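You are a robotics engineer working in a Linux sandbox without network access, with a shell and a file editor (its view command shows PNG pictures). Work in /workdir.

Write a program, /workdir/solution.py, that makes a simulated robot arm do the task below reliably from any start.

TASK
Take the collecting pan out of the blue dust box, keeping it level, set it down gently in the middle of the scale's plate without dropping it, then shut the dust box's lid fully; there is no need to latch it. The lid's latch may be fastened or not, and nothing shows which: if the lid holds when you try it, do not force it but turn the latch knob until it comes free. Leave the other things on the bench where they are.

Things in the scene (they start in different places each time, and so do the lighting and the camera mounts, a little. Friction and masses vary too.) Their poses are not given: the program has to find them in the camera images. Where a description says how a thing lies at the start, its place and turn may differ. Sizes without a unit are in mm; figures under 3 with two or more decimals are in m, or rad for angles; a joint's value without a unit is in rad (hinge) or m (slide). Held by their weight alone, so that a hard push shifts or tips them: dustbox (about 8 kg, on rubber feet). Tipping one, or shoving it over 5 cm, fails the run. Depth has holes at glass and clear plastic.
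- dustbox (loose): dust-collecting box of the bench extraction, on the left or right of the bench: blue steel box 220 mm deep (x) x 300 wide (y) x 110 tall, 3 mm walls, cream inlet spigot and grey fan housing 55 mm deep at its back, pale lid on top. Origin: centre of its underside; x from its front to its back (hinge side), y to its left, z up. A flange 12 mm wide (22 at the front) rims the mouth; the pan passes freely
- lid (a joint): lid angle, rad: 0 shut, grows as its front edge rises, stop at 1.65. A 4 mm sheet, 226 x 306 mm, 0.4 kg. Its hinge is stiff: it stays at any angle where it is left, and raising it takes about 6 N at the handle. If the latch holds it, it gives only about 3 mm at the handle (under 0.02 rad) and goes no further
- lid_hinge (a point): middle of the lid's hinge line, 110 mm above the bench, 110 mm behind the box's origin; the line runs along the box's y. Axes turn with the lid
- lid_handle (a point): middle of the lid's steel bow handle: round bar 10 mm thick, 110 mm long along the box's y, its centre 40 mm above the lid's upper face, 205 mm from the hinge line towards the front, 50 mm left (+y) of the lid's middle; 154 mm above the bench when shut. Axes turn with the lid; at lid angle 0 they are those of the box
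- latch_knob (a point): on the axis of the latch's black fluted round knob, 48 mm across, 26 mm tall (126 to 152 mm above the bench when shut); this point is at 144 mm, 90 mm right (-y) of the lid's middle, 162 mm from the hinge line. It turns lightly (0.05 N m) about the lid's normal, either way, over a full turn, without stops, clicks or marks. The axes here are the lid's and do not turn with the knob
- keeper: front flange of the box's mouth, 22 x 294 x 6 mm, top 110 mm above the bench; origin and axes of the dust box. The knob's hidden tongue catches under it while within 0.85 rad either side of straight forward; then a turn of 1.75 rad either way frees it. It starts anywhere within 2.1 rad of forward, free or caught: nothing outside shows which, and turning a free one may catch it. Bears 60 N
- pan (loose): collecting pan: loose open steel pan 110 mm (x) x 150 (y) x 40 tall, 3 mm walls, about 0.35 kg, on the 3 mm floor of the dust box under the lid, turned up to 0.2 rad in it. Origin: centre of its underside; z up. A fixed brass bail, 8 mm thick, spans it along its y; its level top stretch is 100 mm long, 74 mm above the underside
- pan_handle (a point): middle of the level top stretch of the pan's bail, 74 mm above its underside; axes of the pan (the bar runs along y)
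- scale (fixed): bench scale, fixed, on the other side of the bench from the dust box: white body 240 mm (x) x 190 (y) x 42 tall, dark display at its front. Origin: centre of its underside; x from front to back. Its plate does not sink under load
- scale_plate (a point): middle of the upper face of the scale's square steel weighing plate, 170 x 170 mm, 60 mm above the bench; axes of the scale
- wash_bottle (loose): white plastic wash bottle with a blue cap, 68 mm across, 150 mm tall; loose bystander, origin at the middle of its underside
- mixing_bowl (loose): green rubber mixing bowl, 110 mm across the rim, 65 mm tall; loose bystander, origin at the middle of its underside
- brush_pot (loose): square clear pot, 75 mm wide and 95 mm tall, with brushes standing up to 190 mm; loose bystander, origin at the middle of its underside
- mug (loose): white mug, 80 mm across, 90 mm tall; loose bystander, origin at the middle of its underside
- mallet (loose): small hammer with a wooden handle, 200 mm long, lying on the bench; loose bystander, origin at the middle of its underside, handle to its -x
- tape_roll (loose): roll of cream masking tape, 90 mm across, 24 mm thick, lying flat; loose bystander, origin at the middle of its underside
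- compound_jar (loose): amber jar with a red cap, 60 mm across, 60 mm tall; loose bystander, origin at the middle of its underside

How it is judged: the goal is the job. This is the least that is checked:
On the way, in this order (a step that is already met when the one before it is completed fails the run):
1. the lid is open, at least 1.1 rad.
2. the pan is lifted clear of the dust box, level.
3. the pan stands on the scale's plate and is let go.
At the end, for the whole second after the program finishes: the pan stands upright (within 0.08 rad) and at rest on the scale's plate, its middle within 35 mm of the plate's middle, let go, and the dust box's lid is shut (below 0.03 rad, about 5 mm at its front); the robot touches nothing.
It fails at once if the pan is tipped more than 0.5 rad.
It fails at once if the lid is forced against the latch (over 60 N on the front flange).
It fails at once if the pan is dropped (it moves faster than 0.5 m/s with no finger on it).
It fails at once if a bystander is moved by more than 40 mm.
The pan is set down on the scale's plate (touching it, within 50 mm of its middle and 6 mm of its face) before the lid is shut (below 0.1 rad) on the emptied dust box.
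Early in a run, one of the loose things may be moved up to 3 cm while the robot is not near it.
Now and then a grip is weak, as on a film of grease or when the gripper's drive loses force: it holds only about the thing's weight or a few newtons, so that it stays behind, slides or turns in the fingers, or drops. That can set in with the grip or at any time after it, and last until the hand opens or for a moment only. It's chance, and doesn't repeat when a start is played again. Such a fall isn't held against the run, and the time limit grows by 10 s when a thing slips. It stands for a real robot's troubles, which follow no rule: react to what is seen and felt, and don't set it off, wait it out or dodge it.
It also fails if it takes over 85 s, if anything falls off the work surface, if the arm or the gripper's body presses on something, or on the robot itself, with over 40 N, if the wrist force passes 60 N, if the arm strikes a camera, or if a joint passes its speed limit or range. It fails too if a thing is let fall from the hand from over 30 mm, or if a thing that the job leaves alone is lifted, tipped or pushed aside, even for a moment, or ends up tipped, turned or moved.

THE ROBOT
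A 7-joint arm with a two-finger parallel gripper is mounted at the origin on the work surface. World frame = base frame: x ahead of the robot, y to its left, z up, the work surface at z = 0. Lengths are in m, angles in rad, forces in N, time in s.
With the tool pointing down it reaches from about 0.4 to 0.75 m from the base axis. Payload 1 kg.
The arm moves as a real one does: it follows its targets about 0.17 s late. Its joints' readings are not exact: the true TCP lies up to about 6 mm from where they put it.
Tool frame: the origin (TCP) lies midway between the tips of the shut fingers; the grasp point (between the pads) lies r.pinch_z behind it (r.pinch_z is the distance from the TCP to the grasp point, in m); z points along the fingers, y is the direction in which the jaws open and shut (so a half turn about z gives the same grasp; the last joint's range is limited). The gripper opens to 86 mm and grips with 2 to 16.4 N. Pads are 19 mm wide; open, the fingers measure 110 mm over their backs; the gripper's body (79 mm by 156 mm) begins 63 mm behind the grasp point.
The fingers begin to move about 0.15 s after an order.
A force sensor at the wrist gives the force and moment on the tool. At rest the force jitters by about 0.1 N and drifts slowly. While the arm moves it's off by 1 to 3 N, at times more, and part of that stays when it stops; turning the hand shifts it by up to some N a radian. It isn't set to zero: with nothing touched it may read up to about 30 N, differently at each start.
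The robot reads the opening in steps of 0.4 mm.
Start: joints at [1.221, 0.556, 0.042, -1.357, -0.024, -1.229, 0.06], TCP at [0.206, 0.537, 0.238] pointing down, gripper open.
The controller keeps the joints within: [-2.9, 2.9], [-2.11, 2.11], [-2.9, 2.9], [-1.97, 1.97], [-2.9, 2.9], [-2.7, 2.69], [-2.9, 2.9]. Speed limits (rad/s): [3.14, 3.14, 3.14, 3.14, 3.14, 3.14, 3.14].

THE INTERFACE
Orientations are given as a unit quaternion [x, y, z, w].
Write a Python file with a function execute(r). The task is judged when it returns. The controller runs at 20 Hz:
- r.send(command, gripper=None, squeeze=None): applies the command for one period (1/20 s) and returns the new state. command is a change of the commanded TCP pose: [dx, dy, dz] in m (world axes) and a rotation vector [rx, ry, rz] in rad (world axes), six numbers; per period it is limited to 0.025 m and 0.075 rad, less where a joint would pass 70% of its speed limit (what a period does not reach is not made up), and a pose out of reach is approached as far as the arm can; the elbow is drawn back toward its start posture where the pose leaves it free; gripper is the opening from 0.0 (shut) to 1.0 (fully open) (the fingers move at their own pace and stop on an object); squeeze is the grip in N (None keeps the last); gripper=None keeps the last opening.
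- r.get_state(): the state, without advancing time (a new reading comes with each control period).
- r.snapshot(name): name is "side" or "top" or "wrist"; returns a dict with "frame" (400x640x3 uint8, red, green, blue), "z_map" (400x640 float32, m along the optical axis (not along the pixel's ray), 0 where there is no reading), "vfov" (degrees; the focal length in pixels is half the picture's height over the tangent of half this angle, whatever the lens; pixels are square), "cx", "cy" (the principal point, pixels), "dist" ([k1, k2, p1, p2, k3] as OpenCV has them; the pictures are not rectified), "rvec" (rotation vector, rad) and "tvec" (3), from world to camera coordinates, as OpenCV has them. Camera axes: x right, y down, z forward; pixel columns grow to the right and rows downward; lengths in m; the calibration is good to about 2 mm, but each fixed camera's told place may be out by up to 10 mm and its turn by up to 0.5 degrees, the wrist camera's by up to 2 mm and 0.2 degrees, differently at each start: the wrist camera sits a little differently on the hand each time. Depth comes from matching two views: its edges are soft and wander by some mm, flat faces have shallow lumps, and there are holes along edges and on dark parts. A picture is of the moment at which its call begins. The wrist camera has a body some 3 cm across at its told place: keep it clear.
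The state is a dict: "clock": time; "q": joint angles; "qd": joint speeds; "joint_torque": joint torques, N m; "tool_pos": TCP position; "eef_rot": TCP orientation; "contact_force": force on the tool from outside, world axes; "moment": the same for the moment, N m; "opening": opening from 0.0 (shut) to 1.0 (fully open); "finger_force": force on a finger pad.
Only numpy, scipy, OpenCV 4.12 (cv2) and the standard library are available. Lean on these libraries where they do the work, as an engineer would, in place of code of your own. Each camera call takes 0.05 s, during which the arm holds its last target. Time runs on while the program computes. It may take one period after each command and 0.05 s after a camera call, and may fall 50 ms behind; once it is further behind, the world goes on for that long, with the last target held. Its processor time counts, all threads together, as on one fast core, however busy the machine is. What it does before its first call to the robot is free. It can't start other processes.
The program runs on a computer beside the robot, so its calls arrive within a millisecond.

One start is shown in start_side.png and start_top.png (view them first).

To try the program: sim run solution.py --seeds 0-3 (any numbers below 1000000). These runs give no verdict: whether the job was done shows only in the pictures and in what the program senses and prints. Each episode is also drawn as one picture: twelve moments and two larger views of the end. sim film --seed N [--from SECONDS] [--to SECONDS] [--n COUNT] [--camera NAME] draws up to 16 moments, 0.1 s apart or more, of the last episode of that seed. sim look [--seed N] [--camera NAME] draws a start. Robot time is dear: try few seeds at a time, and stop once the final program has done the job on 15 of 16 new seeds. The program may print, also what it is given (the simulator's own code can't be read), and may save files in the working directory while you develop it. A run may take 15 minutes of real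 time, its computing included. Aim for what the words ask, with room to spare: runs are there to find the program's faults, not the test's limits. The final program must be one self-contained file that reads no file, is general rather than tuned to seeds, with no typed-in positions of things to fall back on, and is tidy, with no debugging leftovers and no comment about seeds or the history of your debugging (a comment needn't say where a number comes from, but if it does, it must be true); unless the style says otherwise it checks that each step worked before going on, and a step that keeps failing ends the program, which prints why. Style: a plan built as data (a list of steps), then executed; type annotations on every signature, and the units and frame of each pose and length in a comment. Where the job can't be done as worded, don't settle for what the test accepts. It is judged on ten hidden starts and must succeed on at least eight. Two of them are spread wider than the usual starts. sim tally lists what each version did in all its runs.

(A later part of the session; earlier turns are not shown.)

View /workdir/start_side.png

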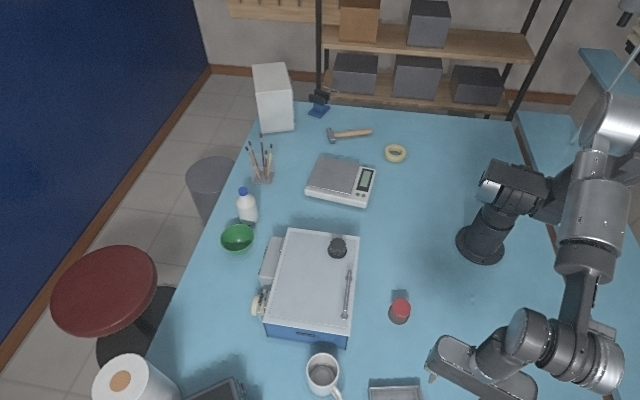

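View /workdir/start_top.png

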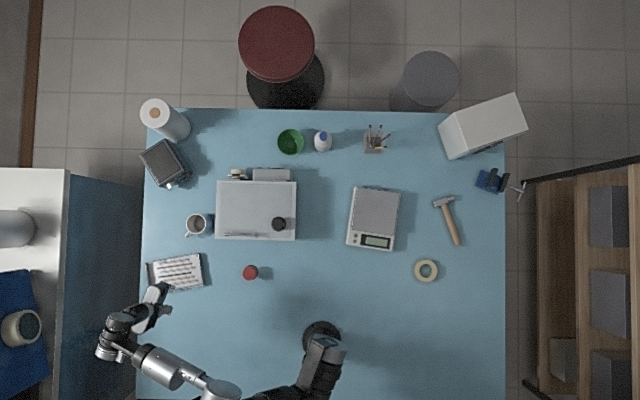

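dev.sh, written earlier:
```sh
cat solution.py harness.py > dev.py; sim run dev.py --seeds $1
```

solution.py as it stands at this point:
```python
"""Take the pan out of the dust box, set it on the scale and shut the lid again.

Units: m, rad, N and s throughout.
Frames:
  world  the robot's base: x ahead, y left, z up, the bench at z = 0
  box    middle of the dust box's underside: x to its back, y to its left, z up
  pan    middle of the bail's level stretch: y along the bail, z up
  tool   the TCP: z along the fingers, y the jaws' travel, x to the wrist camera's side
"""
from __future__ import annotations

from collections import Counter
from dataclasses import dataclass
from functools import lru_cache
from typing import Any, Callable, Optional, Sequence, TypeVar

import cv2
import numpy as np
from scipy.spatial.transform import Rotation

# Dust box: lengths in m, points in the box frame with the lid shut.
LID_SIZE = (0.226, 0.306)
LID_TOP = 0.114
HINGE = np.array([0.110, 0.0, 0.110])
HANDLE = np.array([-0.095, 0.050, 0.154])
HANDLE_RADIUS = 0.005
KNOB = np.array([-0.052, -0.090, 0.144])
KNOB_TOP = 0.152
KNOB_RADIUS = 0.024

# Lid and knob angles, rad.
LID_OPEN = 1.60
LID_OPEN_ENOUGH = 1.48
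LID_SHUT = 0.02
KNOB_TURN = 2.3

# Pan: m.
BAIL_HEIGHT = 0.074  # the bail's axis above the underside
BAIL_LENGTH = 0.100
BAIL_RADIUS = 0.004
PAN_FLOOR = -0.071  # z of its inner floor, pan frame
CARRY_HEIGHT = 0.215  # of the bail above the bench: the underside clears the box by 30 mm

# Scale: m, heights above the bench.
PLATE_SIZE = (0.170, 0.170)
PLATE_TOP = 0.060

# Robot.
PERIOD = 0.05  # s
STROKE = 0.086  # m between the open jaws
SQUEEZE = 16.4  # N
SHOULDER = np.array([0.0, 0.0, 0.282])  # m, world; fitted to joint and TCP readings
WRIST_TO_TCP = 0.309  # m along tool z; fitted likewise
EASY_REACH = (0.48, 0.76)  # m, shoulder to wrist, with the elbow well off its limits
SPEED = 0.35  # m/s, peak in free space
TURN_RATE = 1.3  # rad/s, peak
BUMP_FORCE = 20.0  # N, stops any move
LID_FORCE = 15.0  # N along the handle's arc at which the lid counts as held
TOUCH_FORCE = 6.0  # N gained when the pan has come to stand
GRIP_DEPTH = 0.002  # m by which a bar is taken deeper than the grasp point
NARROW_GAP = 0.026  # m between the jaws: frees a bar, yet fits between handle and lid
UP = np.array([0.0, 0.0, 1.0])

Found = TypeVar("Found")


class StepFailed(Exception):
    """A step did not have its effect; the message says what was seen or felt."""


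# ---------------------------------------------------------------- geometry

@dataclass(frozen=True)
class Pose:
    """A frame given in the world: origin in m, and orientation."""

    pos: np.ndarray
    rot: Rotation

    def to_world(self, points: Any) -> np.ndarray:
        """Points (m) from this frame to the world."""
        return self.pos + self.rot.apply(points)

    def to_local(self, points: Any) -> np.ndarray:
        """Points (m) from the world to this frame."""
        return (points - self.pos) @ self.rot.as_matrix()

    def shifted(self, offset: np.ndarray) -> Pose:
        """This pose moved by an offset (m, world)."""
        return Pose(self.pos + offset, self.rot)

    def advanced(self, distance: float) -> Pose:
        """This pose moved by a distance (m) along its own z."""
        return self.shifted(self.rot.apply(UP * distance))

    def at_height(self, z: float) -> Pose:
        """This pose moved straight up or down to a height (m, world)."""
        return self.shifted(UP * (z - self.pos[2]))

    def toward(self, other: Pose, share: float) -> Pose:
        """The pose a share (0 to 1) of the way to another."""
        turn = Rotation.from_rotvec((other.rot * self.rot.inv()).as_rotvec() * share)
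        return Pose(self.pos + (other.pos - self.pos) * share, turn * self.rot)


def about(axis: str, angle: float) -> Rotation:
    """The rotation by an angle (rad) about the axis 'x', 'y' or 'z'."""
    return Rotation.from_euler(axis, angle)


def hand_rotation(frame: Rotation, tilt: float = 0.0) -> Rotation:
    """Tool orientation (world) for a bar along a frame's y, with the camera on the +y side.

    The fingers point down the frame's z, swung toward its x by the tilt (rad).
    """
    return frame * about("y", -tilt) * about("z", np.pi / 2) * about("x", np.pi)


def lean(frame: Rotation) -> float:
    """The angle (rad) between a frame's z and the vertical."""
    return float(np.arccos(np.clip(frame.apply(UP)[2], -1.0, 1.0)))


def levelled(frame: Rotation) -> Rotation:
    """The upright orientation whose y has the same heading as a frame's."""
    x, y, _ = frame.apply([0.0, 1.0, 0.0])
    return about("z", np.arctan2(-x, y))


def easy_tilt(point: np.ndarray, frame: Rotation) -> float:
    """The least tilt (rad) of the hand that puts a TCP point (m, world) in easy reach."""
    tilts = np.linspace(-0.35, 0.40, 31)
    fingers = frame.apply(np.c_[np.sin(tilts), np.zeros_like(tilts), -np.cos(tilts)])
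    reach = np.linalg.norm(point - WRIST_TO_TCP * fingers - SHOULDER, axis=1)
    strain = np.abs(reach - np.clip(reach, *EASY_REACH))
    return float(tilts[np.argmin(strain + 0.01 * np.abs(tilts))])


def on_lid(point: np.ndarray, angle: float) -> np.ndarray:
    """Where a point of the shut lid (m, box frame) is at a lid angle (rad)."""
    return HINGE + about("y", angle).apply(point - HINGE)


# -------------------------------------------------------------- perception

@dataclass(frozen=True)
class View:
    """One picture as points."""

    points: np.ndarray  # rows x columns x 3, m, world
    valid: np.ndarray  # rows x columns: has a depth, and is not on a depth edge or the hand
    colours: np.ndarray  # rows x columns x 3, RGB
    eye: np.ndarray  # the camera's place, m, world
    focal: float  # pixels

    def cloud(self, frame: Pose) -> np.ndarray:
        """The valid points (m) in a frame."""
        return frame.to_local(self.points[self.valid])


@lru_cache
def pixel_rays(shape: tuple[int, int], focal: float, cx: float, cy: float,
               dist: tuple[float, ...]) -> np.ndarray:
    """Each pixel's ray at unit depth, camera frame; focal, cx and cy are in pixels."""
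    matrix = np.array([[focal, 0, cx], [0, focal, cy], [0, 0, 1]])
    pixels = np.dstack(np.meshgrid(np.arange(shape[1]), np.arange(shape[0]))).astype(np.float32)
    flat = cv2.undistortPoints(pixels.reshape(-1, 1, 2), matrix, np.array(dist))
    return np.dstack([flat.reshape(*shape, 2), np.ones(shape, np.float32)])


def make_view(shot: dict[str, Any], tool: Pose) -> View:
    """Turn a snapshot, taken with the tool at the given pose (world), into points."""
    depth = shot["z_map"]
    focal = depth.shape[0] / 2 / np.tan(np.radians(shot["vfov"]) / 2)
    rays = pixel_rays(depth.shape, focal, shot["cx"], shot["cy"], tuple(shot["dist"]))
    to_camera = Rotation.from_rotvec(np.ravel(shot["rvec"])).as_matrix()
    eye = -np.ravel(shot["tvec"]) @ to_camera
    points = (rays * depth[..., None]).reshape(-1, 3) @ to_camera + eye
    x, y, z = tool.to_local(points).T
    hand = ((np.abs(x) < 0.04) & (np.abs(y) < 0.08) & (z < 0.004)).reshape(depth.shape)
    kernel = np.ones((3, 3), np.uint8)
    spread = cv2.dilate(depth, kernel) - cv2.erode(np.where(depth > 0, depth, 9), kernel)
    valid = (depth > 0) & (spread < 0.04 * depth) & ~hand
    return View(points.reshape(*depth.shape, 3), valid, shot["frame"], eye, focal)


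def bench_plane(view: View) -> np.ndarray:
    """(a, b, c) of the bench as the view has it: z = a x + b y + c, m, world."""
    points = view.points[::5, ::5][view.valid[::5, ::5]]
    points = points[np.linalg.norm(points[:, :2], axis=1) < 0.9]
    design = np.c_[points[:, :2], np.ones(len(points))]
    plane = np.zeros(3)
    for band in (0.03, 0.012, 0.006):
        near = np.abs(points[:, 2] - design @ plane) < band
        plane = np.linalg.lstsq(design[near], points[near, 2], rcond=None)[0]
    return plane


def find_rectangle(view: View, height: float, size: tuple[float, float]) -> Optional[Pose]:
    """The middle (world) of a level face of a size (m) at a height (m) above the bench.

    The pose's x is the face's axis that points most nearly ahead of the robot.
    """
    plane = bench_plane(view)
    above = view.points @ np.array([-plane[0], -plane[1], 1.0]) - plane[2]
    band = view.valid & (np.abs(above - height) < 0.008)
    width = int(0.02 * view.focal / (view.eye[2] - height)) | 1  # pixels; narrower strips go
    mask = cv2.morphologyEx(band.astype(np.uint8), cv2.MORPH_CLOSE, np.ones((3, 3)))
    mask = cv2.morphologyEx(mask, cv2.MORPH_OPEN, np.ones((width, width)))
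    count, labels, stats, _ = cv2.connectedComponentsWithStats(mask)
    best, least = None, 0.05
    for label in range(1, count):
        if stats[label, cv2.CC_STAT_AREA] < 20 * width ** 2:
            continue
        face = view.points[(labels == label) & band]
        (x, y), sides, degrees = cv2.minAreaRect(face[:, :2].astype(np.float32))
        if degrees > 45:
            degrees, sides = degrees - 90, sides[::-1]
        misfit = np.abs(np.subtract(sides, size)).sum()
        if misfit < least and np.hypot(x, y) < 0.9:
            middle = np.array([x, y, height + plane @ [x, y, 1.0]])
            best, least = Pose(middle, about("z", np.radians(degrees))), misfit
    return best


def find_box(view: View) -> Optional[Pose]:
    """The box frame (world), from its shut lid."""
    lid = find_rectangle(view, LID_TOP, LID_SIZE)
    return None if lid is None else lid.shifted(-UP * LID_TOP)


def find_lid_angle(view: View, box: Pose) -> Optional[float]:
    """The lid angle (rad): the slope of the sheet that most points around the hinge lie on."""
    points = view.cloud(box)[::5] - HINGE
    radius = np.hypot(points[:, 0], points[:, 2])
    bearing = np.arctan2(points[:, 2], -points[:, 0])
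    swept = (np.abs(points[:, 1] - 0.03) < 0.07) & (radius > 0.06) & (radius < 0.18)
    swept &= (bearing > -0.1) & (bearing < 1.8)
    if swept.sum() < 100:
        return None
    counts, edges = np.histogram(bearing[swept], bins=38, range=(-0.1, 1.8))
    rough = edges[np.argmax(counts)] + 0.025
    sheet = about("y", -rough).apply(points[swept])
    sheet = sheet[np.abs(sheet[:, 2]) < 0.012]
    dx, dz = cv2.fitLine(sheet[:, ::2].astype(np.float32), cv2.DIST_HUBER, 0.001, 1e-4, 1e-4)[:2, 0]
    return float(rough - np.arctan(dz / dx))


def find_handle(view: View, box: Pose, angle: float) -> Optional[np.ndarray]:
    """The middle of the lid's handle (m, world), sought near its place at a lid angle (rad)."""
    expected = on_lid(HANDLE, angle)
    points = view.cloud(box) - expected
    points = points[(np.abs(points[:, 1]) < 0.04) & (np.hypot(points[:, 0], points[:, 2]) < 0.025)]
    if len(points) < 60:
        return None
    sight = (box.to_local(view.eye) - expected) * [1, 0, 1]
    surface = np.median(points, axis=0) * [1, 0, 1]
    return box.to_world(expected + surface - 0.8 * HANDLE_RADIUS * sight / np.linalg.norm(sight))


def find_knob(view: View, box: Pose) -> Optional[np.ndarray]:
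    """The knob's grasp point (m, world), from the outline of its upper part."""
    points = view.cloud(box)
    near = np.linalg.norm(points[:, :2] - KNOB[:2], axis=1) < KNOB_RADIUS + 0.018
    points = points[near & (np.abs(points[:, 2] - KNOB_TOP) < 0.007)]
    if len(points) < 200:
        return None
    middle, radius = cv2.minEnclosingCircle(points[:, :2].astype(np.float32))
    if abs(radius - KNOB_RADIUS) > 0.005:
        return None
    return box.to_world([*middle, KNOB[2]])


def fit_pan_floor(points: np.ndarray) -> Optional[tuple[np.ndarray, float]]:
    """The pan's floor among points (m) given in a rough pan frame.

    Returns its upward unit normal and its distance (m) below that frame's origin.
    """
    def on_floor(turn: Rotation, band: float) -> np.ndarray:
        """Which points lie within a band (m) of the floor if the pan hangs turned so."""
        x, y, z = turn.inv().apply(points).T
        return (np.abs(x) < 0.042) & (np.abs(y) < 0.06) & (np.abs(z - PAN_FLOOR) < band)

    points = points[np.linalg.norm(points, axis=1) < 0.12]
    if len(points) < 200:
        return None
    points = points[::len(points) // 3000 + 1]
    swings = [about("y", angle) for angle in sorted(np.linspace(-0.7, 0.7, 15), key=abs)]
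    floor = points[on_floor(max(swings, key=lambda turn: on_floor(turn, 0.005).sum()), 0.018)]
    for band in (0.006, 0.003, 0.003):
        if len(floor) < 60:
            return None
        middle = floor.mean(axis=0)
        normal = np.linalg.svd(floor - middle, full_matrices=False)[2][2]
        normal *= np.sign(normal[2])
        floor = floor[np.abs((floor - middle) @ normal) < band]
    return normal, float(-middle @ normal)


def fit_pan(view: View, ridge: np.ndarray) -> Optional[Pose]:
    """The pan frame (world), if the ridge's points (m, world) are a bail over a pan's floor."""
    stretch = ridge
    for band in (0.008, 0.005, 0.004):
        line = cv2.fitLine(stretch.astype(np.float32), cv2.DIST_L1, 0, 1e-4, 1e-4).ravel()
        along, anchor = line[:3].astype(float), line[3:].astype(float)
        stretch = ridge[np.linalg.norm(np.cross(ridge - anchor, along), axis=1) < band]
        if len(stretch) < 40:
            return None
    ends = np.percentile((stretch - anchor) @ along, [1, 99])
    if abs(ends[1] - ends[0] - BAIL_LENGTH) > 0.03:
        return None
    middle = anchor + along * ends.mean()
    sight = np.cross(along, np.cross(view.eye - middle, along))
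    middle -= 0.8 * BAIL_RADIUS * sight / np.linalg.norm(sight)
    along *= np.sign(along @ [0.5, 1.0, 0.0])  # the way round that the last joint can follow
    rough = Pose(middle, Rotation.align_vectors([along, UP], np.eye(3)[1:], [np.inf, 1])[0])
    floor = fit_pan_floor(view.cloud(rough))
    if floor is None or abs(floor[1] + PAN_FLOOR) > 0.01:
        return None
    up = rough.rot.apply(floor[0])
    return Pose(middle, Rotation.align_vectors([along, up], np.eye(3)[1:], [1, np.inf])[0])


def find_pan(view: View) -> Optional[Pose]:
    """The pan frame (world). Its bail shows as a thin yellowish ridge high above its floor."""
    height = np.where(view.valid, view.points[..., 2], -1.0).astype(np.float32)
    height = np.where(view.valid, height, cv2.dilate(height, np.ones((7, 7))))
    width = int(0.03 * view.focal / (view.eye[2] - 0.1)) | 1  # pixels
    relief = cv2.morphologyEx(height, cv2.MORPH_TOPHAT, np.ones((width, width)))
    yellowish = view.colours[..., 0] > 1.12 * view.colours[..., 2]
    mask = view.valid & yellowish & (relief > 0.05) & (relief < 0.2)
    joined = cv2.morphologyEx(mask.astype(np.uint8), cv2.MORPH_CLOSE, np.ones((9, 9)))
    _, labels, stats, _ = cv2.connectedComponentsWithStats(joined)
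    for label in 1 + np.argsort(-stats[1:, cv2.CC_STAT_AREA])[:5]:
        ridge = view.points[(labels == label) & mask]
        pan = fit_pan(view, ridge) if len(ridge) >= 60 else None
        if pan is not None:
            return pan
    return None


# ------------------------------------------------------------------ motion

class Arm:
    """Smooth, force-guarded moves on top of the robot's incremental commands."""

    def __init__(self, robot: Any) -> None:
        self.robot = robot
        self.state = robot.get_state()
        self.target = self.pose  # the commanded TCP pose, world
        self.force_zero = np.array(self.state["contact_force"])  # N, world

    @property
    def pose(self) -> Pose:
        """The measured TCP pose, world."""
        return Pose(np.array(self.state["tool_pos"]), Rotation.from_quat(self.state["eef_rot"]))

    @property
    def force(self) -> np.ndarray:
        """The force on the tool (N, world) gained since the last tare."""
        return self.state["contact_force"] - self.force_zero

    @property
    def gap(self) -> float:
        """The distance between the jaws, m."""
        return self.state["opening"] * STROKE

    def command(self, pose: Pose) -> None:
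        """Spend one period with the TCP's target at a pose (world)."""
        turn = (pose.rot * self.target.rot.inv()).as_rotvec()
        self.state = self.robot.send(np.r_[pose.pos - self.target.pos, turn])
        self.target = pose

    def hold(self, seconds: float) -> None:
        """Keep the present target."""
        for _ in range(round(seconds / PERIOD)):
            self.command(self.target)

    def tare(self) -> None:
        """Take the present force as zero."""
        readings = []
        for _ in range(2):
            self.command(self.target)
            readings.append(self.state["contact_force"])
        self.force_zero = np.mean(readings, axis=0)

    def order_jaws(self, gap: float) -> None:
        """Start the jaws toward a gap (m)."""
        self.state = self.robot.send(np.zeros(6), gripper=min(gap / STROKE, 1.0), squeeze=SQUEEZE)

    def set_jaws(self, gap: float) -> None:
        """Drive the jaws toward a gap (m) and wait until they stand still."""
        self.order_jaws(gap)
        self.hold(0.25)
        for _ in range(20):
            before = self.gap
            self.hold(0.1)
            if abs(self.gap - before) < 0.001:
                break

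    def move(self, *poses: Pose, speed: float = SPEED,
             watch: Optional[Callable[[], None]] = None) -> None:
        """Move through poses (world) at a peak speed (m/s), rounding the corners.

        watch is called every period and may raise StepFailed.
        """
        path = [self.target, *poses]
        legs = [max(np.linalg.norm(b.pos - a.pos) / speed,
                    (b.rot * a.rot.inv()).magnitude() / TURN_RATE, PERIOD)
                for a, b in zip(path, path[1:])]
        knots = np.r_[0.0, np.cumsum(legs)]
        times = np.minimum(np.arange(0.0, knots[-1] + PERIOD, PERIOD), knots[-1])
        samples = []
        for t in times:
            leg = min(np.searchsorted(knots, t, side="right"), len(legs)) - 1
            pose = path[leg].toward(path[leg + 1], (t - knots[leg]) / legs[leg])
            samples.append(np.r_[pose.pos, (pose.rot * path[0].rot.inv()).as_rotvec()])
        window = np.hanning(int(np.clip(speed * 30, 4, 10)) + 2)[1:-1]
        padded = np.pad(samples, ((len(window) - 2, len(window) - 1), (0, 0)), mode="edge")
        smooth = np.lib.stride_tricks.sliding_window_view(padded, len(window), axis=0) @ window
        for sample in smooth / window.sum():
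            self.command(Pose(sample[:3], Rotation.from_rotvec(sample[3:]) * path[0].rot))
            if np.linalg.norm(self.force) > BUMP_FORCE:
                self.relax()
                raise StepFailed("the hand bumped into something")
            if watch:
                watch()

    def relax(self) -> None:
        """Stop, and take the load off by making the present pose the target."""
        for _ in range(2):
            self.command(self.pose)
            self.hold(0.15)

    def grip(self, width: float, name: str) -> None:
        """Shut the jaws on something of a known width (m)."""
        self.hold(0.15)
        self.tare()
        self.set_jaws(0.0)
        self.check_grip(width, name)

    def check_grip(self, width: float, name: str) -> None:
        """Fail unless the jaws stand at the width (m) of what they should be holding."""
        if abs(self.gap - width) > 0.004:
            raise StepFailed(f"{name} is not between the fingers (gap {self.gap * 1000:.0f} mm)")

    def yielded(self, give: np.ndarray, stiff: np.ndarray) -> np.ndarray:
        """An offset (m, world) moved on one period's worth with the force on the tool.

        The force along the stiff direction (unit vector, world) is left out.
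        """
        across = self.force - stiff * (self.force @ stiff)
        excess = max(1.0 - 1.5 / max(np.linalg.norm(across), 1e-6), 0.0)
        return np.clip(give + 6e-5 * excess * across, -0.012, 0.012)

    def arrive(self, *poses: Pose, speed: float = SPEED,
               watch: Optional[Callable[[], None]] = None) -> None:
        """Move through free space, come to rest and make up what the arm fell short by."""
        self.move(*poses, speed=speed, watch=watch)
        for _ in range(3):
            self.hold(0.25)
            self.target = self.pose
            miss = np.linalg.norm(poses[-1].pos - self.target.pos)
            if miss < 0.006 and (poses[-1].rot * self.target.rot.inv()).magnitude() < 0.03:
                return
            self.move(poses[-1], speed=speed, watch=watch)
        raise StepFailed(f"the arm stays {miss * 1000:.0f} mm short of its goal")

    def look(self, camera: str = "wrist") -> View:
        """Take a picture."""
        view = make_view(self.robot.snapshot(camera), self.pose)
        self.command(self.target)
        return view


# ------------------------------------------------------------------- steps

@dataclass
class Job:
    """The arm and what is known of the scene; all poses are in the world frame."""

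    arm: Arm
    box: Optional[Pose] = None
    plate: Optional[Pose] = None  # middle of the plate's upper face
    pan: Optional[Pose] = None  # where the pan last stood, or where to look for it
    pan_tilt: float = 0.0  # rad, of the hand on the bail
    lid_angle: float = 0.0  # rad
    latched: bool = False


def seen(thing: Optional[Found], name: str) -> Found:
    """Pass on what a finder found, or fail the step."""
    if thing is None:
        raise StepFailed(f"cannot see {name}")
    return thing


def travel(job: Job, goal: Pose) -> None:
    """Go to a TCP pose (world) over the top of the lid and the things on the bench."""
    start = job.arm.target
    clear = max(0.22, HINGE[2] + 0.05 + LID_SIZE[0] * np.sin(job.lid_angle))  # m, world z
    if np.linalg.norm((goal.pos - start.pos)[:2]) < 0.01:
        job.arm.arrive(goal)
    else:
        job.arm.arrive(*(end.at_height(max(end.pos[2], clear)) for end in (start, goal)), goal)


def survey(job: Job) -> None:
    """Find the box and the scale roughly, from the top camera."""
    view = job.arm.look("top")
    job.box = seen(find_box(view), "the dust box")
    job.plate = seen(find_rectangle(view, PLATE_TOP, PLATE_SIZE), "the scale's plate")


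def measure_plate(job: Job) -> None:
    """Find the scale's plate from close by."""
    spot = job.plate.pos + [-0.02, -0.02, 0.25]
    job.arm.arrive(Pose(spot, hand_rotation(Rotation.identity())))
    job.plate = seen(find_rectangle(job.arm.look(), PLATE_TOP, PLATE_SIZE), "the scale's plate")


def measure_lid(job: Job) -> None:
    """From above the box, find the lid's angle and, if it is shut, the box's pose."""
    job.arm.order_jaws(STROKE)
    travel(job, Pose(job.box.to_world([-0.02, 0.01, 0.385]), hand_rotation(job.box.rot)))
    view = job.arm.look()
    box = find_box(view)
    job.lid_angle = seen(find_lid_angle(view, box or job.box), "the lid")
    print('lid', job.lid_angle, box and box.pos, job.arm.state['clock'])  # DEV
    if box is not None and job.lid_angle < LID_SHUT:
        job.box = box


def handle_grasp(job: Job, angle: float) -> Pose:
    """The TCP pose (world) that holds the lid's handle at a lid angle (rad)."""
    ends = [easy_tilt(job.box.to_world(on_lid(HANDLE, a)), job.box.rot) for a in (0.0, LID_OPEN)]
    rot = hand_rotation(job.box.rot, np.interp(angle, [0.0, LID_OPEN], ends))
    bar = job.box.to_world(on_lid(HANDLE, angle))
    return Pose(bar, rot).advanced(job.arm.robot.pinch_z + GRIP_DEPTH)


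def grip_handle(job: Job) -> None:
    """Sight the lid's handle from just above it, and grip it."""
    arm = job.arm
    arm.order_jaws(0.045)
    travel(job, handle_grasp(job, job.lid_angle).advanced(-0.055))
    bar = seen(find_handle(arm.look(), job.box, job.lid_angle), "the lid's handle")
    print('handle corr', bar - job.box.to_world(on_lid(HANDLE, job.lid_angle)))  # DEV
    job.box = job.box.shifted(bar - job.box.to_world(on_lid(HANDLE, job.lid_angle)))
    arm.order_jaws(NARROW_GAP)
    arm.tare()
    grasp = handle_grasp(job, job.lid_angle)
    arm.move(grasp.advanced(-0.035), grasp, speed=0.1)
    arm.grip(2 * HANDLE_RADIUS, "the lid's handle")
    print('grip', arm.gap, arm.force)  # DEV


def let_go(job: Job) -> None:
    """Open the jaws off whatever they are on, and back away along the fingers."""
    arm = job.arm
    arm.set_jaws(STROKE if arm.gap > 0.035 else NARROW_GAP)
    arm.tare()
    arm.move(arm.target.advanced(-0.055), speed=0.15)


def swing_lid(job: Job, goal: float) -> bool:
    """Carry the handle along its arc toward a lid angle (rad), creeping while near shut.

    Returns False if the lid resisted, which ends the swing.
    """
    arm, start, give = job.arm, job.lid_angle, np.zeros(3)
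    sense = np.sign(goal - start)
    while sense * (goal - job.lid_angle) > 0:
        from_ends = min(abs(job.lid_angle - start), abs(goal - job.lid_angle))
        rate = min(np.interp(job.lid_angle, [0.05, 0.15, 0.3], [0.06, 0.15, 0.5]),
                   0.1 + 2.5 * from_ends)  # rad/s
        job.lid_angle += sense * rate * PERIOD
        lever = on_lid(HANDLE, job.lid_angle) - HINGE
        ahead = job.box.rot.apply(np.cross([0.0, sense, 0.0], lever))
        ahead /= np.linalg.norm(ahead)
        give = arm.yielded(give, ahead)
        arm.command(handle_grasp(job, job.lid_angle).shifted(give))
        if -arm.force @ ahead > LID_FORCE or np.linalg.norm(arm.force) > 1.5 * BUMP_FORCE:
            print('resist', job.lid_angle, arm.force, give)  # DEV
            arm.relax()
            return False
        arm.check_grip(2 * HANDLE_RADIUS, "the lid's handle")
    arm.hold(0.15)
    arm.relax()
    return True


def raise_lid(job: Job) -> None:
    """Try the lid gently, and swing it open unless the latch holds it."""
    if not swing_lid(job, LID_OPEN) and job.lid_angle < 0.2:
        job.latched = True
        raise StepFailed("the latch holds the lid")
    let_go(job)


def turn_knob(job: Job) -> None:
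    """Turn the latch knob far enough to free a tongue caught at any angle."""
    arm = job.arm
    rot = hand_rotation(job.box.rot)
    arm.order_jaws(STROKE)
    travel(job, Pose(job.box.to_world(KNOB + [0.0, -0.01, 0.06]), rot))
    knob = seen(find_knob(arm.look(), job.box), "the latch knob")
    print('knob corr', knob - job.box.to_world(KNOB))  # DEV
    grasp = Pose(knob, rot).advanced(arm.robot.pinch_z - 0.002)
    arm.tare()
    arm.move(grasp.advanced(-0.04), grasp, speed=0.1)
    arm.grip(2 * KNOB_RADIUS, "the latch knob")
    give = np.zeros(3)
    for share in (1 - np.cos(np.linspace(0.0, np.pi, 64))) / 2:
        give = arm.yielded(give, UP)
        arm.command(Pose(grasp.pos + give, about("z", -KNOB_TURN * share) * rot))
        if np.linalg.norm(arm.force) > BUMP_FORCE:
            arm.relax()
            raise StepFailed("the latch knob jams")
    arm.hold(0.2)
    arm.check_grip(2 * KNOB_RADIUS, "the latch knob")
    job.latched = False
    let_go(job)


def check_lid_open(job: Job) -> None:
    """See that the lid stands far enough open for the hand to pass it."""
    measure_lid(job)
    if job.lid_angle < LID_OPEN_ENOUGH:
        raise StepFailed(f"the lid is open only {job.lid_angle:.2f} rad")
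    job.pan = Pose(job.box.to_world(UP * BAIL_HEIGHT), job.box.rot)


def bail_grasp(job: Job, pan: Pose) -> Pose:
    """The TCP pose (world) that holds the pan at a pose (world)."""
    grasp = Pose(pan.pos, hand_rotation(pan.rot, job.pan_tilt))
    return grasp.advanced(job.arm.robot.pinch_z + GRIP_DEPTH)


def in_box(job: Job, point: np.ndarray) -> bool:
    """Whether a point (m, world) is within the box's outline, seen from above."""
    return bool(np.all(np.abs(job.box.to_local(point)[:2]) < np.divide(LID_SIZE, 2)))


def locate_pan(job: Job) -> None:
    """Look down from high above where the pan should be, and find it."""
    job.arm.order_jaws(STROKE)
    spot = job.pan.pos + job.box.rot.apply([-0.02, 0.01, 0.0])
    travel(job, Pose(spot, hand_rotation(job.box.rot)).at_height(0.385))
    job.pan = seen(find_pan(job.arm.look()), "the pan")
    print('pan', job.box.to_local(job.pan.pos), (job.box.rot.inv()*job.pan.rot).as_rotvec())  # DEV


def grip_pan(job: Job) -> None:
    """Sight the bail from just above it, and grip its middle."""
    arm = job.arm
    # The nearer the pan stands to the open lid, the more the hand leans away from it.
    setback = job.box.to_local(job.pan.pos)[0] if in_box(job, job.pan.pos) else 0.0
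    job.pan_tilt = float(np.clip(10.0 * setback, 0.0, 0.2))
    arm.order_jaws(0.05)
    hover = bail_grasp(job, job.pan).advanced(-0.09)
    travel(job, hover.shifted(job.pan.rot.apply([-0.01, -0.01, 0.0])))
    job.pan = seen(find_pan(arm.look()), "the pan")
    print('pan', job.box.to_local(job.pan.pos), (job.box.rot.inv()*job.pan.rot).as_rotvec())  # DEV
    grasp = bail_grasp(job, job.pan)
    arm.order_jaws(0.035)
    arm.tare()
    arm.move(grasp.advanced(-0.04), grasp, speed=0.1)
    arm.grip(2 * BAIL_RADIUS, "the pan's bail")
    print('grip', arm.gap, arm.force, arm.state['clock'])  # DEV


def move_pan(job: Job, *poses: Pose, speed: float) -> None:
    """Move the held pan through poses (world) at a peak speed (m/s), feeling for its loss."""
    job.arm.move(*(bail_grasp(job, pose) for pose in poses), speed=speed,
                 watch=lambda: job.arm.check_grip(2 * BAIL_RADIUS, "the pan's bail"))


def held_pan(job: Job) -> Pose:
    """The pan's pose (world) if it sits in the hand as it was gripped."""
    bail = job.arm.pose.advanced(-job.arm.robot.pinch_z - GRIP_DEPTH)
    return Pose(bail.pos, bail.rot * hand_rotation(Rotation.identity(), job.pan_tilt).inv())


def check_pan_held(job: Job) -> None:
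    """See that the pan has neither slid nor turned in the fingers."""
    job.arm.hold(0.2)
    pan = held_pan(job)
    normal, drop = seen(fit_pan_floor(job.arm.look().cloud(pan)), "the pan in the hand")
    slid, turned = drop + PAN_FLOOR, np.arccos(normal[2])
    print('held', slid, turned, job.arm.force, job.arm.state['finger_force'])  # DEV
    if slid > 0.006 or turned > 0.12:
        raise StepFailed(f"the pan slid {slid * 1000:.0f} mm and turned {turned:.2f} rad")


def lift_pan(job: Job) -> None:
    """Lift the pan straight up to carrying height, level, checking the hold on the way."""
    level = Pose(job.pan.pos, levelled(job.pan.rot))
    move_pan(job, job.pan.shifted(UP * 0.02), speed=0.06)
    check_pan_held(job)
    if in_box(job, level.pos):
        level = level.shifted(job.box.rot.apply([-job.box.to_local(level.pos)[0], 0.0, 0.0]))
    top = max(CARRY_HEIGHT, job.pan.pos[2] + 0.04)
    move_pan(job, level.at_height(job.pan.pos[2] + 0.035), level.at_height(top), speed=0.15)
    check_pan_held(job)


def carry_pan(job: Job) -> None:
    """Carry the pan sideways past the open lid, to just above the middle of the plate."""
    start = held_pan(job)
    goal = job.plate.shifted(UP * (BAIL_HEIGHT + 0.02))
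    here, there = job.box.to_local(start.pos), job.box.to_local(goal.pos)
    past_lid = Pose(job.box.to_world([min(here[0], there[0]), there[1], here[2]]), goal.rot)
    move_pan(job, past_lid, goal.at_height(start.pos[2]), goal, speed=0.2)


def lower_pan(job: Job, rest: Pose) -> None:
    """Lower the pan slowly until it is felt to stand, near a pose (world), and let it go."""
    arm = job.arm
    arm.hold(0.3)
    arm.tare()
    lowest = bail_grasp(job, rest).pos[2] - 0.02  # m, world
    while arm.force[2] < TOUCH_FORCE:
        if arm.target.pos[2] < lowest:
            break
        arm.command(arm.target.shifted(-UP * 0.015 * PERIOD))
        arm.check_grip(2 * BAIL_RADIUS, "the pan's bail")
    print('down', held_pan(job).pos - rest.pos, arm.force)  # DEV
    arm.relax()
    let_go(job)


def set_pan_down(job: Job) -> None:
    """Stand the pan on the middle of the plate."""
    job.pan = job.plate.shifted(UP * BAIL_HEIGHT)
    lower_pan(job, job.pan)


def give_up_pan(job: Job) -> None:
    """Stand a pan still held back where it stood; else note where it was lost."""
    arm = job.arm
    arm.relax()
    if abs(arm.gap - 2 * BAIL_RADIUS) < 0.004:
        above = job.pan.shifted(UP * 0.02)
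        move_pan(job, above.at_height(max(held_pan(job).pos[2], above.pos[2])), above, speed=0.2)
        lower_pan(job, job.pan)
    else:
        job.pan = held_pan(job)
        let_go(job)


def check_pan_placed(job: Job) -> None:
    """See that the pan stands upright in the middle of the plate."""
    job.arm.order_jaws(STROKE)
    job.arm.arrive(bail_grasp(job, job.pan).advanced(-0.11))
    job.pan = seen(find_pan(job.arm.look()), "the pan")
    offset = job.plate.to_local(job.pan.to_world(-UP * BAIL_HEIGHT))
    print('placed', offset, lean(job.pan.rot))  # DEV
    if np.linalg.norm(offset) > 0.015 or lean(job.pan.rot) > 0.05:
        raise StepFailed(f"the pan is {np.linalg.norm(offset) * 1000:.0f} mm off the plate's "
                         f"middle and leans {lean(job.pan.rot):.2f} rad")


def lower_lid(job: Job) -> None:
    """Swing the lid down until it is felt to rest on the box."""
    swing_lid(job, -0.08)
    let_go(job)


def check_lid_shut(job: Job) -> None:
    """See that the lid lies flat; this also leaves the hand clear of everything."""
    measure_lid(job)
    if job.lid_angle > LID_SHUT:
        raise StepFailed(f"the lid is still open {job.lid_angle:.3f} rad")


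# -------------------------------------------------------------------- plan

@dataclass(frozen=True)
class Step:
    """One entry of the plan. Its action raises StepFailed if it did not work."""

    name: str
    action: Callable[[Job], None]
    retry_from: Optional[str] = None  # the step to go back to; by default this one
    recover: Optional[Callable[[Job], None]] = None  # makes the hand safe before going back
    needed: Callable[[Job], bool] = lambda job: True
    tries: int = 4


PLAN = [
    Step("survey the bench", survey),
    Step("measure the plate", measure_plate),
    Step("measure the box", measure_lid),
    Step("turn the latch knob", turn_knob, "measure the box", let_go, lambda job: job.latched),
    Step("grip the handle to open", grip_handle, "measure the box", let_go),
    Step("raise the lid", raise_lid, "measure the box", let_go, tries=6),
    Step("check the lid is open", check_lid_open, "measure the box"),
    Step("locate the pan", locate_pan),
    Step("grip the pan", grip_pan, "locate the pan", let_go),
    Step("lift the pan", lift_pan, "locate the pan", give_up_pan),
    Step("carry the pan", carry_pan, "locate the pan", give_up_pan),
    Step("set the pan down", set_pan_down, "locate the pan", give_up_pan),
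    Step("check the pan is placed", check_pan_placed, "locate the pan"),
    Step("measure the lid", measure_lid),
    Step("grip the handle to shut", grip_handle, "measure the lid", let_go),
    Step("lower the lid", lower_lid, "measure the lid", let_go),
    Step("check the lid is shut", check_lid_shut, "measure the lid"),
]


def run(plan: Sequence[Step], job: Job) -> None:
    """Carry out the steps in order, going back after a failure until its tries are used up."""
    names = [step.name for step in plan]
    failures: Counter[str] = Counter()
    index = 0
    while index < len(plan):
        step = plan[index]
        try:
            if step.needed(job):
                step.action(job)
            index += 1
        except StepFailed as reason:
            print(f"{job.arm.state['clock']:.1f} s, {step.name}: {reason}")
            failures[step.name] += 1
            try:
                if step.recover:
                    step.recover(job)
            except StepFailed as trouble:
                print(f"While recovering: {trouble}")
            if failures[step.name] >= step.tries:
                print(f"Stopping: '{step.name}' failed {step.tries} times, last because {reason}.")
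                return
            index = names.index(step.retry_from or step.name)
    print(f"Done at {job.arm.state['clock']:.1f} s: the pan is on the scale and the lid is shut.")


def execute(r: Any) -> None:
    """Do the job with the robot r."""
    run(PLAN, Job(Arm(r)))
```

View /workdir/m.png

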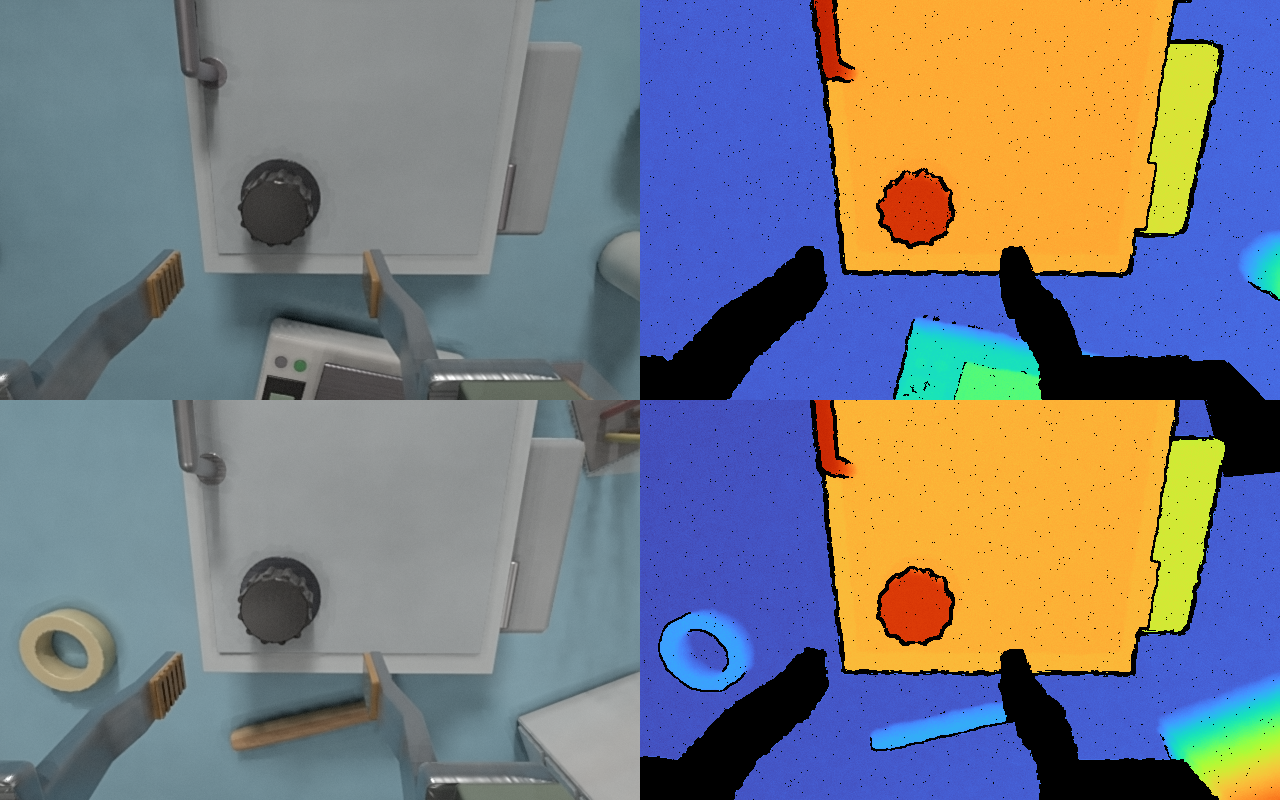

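```bash
cd /workdir; python3 - <<'E'
s=open('solution.py').read()
def rep(a,b):
    global s
    assert a in s,a
    s=s.replace(a,b)
rep("KNOB_RADIUS = 0.024\n","KNOB_RADIUS = 0.024\nKNOB_GRIP = 0.045  # between the jaws, which settle into its flutes\n")
rep("2 * KNOB_RADIUS,","KNOB_GRIP,")
rep('''        """Stop, and take the load off by making the present pose the target."""
        for _ in range(2):
            self.command(self.pose)
            self.hold(0.15)
''','''        """Stop where the hand is, and ease the load by giving way to it a little."""
        self.command(self.pose.shifted(np.clip(1.5e-4 * self.force, -0.003, 0.003)))
        self.hold(0.2)
''')
rep("arm.yielded(give, UP)","arm.yielded(give, np.zeros(3))")
rep("The force along the stiff direction (unit vector, world) is left out.","The force along the stiff direction (world; unit vector, or zero for none) is left out.")
rep("np.linspace(0.0, np.pi, 64)","np.linspace(0.0, np.pi, 54)")
rep("[0.06, 0.15, 0.5]","[0.08, 0.2, 0.5]")
rep('Step("measure the box", measure_lid),','Step("measure the box", measure_lid, needed=lambda job: not job.latched),')
rep("goal, speed=0.2)\n\n\ndef lower","goal, speed=0.25)\n\n\ndef lower")
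open('solution.py','w').write(s)
E
sh dev.sh 3; sh dev.sh 6-10
```

```text
seed 3: ran (58.25 s)
  peaks (forces smoothed over 0.04 s; joint_speed as a share of its limit): {'wrist_N': 20.3, 'joint_speed': 0.44}
  printed:
    lid -0.004091687873005866 [0.4746 0.1809 0.0033] 5.5
    handle corr [-0.0017 -0.      0.0001]
    grip 0.009384194528875378 [0.7339 0.1438 0.1545]
    resist 0.047908312126994146 [  5.0365   2.1206 -19.9757] [ 0.0023  0.0007 -0.0006]
    9.4 s, raise the lid: the latch holds the lid
    knob corr [-0.0019 -0.0007  0.    ]
    handle corr [-0.0026 -0.0001 -0.0106]
    grip 0.009384194528875378 [1.2488 0.0837 0.1319]
    lid 1.5706519077531993 None 29.7
    pan [-0.0072 -0.0089  0.086 ] [ 0.0008 -0.0002 -0.0494]
    pan [-0.0078 -0.009   0.0868] [ 0.001  -0.0042 -0.0399]
    grip 0.007579541734860882 [ 0.7074 -0.6294  0.5807] 34.25
    held -0.003579566020626229 0.0068572278387622546 [-0.4061  0.0161 -4.5104] 16.39870047569275
    held -0.0035909331812087053 0.0031750597413188106 [-0.1831  0.0747 -4.278 ] 16.398642361164093
    down [-0.001  -0.0005 -0.0034] [-1.2016  0.7763  7.3241]
    placed [ 0.001  -0.0021 -0.0004] 0.005223384554449812
    lid 1.572836546972394 None 45.6
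    handle corr [0.0042 0.0001 0.0094]
    grip 0.009384194528875378 [-2.434  -0.0993  0.3478]
    resist -0.0552156137213288 [-1.9609 -4.1886 18.5177] [-0.0033  0.0028  0.0029]
    lid -0.00296046808362007 [0.4749 0.1789 0.0033] 56.95
    Done at 57.0 s: the pan is on the scale and the lid is shut.
    key 56819 t 56.95
seed 3 drawn, picture: /workdir/pics/film_24_3.png
1 run
seed 6: ran (44.36 s, 0.06 s of it while the program computed)
  peaks (forces smoothed over 0.04 s; joint_speed as a share of its limit): {'wrist_N': 19.02, 'joint_speed': 0.38}
  printed:
    lid -0.0038510069251060375 [ 0.5052 -0.2236  0.0002] 4.45
    handle corr [-0.0039  0.0002  0.0025]
    grip 0.009384194528875378 [-0.0851  0.332   0.904 ]
    lid 1.616964839398861 None 15.45
    pan [-0.0085 -0.0342  0.0742] [-0.0005 -0.0048 -0.1994]
    pan [-0.0097 -0.0343  0.0761] [-0.005  -0.0027 -0.1941]
    grip 0.007579541734860882 [-0.305   0.3236  0.6365] 20.1
    held -0.002396832605861793 0.006545042657492477 [-0.223   0.1567 -3.0671] 16.396800577640533
    held -0.002437941991976472 0.007218927794265575 [-0.3143  0.0892 -3.0011] 16.397229731082916
    down [ 0.0006  0.0022 -0.0006] [-1.7782 -0.3442  7.367 ]
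    placed [0.0022 0.0015 0.0009] 0.004997939727650007
    lid 1.6152017638087273 None 31.65
    handle corr [ 0.0015 -0.0001 -0.001 ]
    grip 0.009384194528875378 [-2.009   0.4328  0.7839]
    resist -0.04446605912488642 [ 0.0712  0.8887 17.7344] [-0.0034 -0.0009  0.001 ]
    lid -0.004109869897365559 [ 0.5057 -0.2263  0.0003] 43.0
    Done at 43.0 s: the pan is on the scale and the lid is shut.
    key 63154 t 43.0
seed 7: ran (66.41 s, 0.06 s of it while the program computed)
  peaks (forces smoothed over 0.04 s; joint_speed as a share of its limit): {'wrist_N': 19.42, 'joint_speed': 0.38}
  printed:
    lid -0.006370718777179707 [0.5119 0.2959 0.0027] 5.6583
    handle corr [-0.0033  0.0002  0.0009]
    grip 0.009384194528875378 [0.7141 0.2143 0.3018]
    resist 0.053629281222820305 [  5.1778   3.307  -17.953 ] [ 0.0025  0.0012 -0.0006]
    9.7 s, raise the lid: the latch holds the lid
    knob corr [-0.0009 -0.0011  0.    ]
    handle corr [-0.0032  0.0002 -0.0122]
    grip 0.009384194528875378 [ 3.0632  0.2017 -1.3877]
    lid 1.5782210163772106 None 29.9083
    pan [ 0.001  -0.0161  0.0875] [ 0.0034 -0.008  -0.1069]
    pan [-0.0001 -0.0156  0.0879] [ 0.0008 -0.0075 -0.1005]
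    grip 0.007579541734860882 [0.1956 0.3096 0.7275] 34.5083
    held 0.006868538135103616 0.40489992789053536 [0.0891 0.1192 0.1285] 0.0
    35.3 s, lift the pan: the pan slid 7 mm and turned 0.40 rad
    pan [-0.0021 -0.0182  0.0875] [ 0.0062 -0.006  -0.1019]
    pan [-0.0032 -0.0175  0.0879] [ 0.0009 -0.0089 -0.0922]
    grip 0.007579541734860882 [ 0.2204  0.2373 -0.0039] 42.0583
    held -0.003610451797571121 0.007897322940737507 [-0.1241 -0.3201 -4.0982] 16.398797035217285
    held -0.0036309831881388144 0.0028843904192654497 [ 0.2935 -0.144  -4.1451] 16.398812234401703
    down [-0.0007 -0.0008 -0.0034] [-0.6464  0.5727  6.4824]
    placed [ 0.0005 -0.0011 -0.0004] 0.011198242589797295
    lid 1.5818059340119361 None 53.9083
    handle corr [ 0.0035 -0.0002  0.0111]
    grip 0.009384194528875378 [-1.1752  0.3384  0.493 ]
    resist -0.04575183127526877 [-3.6128 -2.0467 16.4057] [-0.0019  0.0024  0.0031]
    lid -0.00638606697320937 [0.5116 0.2947 0.0027] 65.1083
    Done at 65.1 s: the pan is on the scale and the lid is shut.
    key 33666 t 65.1083
seed 8: ran (44.58 s, 0.08 s of it while the program computed)
  peaks (forces smoothed over 0.04 s; joint_speed as a share of its limit): {'wrist_N': 18.84, 'joint_speed': 0.38}
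  printed:
    lid -0.005084459111094473 [ 0.4941 -0.2248  0.0034] 4.5333
    handle corr [-0.0017 -0.0001 -0.0001]
    grip 0.009384194528875378 [0.8896 0.6158 0.6238]
    lid 1.6063359387218952 None 15.5333
    pan [-0.0023 -0.0182  0.0762] [-0.0039 -0.0075 -0.1374]
    pan [-0.0034 -0.0189  0.0762] [-0.0051 -0.0071 -0.1368]
    grip 0.007579541734860882 [ 0.0933 -0.0238  0.178 ] 20.1333
    held -0.002043612827331759 0.0015803685344308969 [-0.0765  0.024  -5.2929] 16.398879289627075
    held -0.0020552142241537646 0.001659358518685392 [-0.3591 -0.5157 -5.3424] 16.398561000823975
    down [ 0.0004  0.0017 -0.0024] [-1.2014  0.7864  6.3398]
    placed [ 0.0016  0.0009 -0.0009] 0.006574097263001167
    lid 1.6062612242996692 None 31.8333
    handle corr [ 0.0024  0.0002 -0.0015]
    grip 0.009384194528875378 [-0.6352 -0.1358 -0.0769]
    resist -0.04983525037677833 [-3.1201 -0.945  16.5662] [-0.0044  0.002   0.0011]
    lid -0.004413683339953421 [ 0.4953 -0.2243  0.0034] 43.2833
    Done at 43.3 s: the pan is on the scale and the lid is shut.
    key 02366 t 43.2833
seed 9: ran (44.83 s, 0.08 s of it while the program computed)
  peaks (forces smoothed over 0.04 s; joint_speed as a share of its limit): {'wrist_N': 19.32, 'joint_speed': 0.34}
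  printed:
    lid -0.005705456435680378 [0.549  0.1522 0.0008] 5.3833
    handle corr [-0.0031 -0.0002  0.002 ]
    grip 0.009384194528875378 [-0.8936  0.1018  1.3833]
    lid 1.6100312061607838 None 16.3833
    pan [-0.0014 -0.001   0.0743] [ 0.0061 -0.0018 -0.1967]
    pan [-0.003  -0.0009  0.0758] [ 0.0029 -0.0065 -0.198 ]
    grip 0.007579541734860882 [-0.5528 -0.2274  0.8643] 21.0333
    held -0.0025280937740405768 0.0019033044343377782 [-0.1279  0.5261 -4.8031] 16.399531066417694
    held -0.0025080454746570224 0.0036588793306462685 [-0.1396  0.22   -4.69  ] 16.399886906147003
    down [ 0.     -0.0007 -0.0014] [-0.8903  1.3591  8.2108]
    placed [ 0.0022 -0.0024  0.0003] 0.0059288123974477564
    lid 1.6107534067705274 None 31.9333
    handle corr [ 0.0017  0.0001 -0.001 ]
    grip 0.009384194528875378 [-1.5402  0.0448  0.2766]
    resist -0.06514729894669188 [-3.0363  3.4582 17.557 ] [-0.0037  0.0006  0.0052]
    lid -0.00585191249847411 [0.5496 0.1513 0.0008] 43.5333
    Done at 43.5 s: the pan is on the scale and the lid is shut.
    key 62784 t 43.5333
seed 10: ran (44.25 s)
  peaks (forces smoothed over 0.04 s; joint_speed as a share of its limit): {'wrist_N': 18.76, 'joint_speed': 0.37}
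  printed:
    lid -0.003431886807084082 [ 0.5419 -0.287   0.0017] 4.55
    handle corr [-0.0029  0.0003 -0.0001]
    grip 0.009384194528875378 [ 0.9006 -0.4928  0.54  ]
    lid 1.6111731499433517 None 15.5
    pan [0.0074 0.0285 0.0761] [-0.0047 -0.0047  0.0243]
    pan [0.0068 0.0297 0.0765] [-0.0021 -0.0022  0.0337]
    grip 0.007579541734860882 [0.1864 0.1253 0.5321] 20.1
    held -0.0032098272705699538 0.005042329823666454 [ 0.0495 -0.1505 -3.7311] 16.399729549884796
    held -0.003278854017244967 0.005268234846902428 [-0.1133 -0.1003 -3.6541] 16.399908363819122
    down [ 0.0012  0.0013 -0.0032] [-1.4394 -0.3085  7.7471]
    placed [ 0.0018 -0.0001 -0.0005] 0.005136899186711097
    lid 1.611312360316515 None 31.6
    handle corr [ 0.0014 -0.0001 -0.0008]
    grip 0.009384194528875378 [ 1.1884 -0.6882  0.1582]
    resist -0.04906169848548873 [-3.3745  2.1378 16.3503] [-0.0023 -0.0021  0.004 ]
    lid -0.00438159368932247 [ 0.5412 -0.286   0.0017] 42.95
    Done at 43.0 s: the pan is on the scale and the lid is shut.
    key 40282 t 42.95
seed 6 drawn, picture: /workdir/pics/film_29_6.png
seed 7 drawn, picture: /workdir/pics/film_29_7.png
seed 8 drawn, picture: /workdir/pics/film_29_8.png
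seed 9 drawn, picture: /workdir/pics/film_29_9.png
seed 10 drawn, picture: /workdir/pics/film_29_10.png
5 run
```

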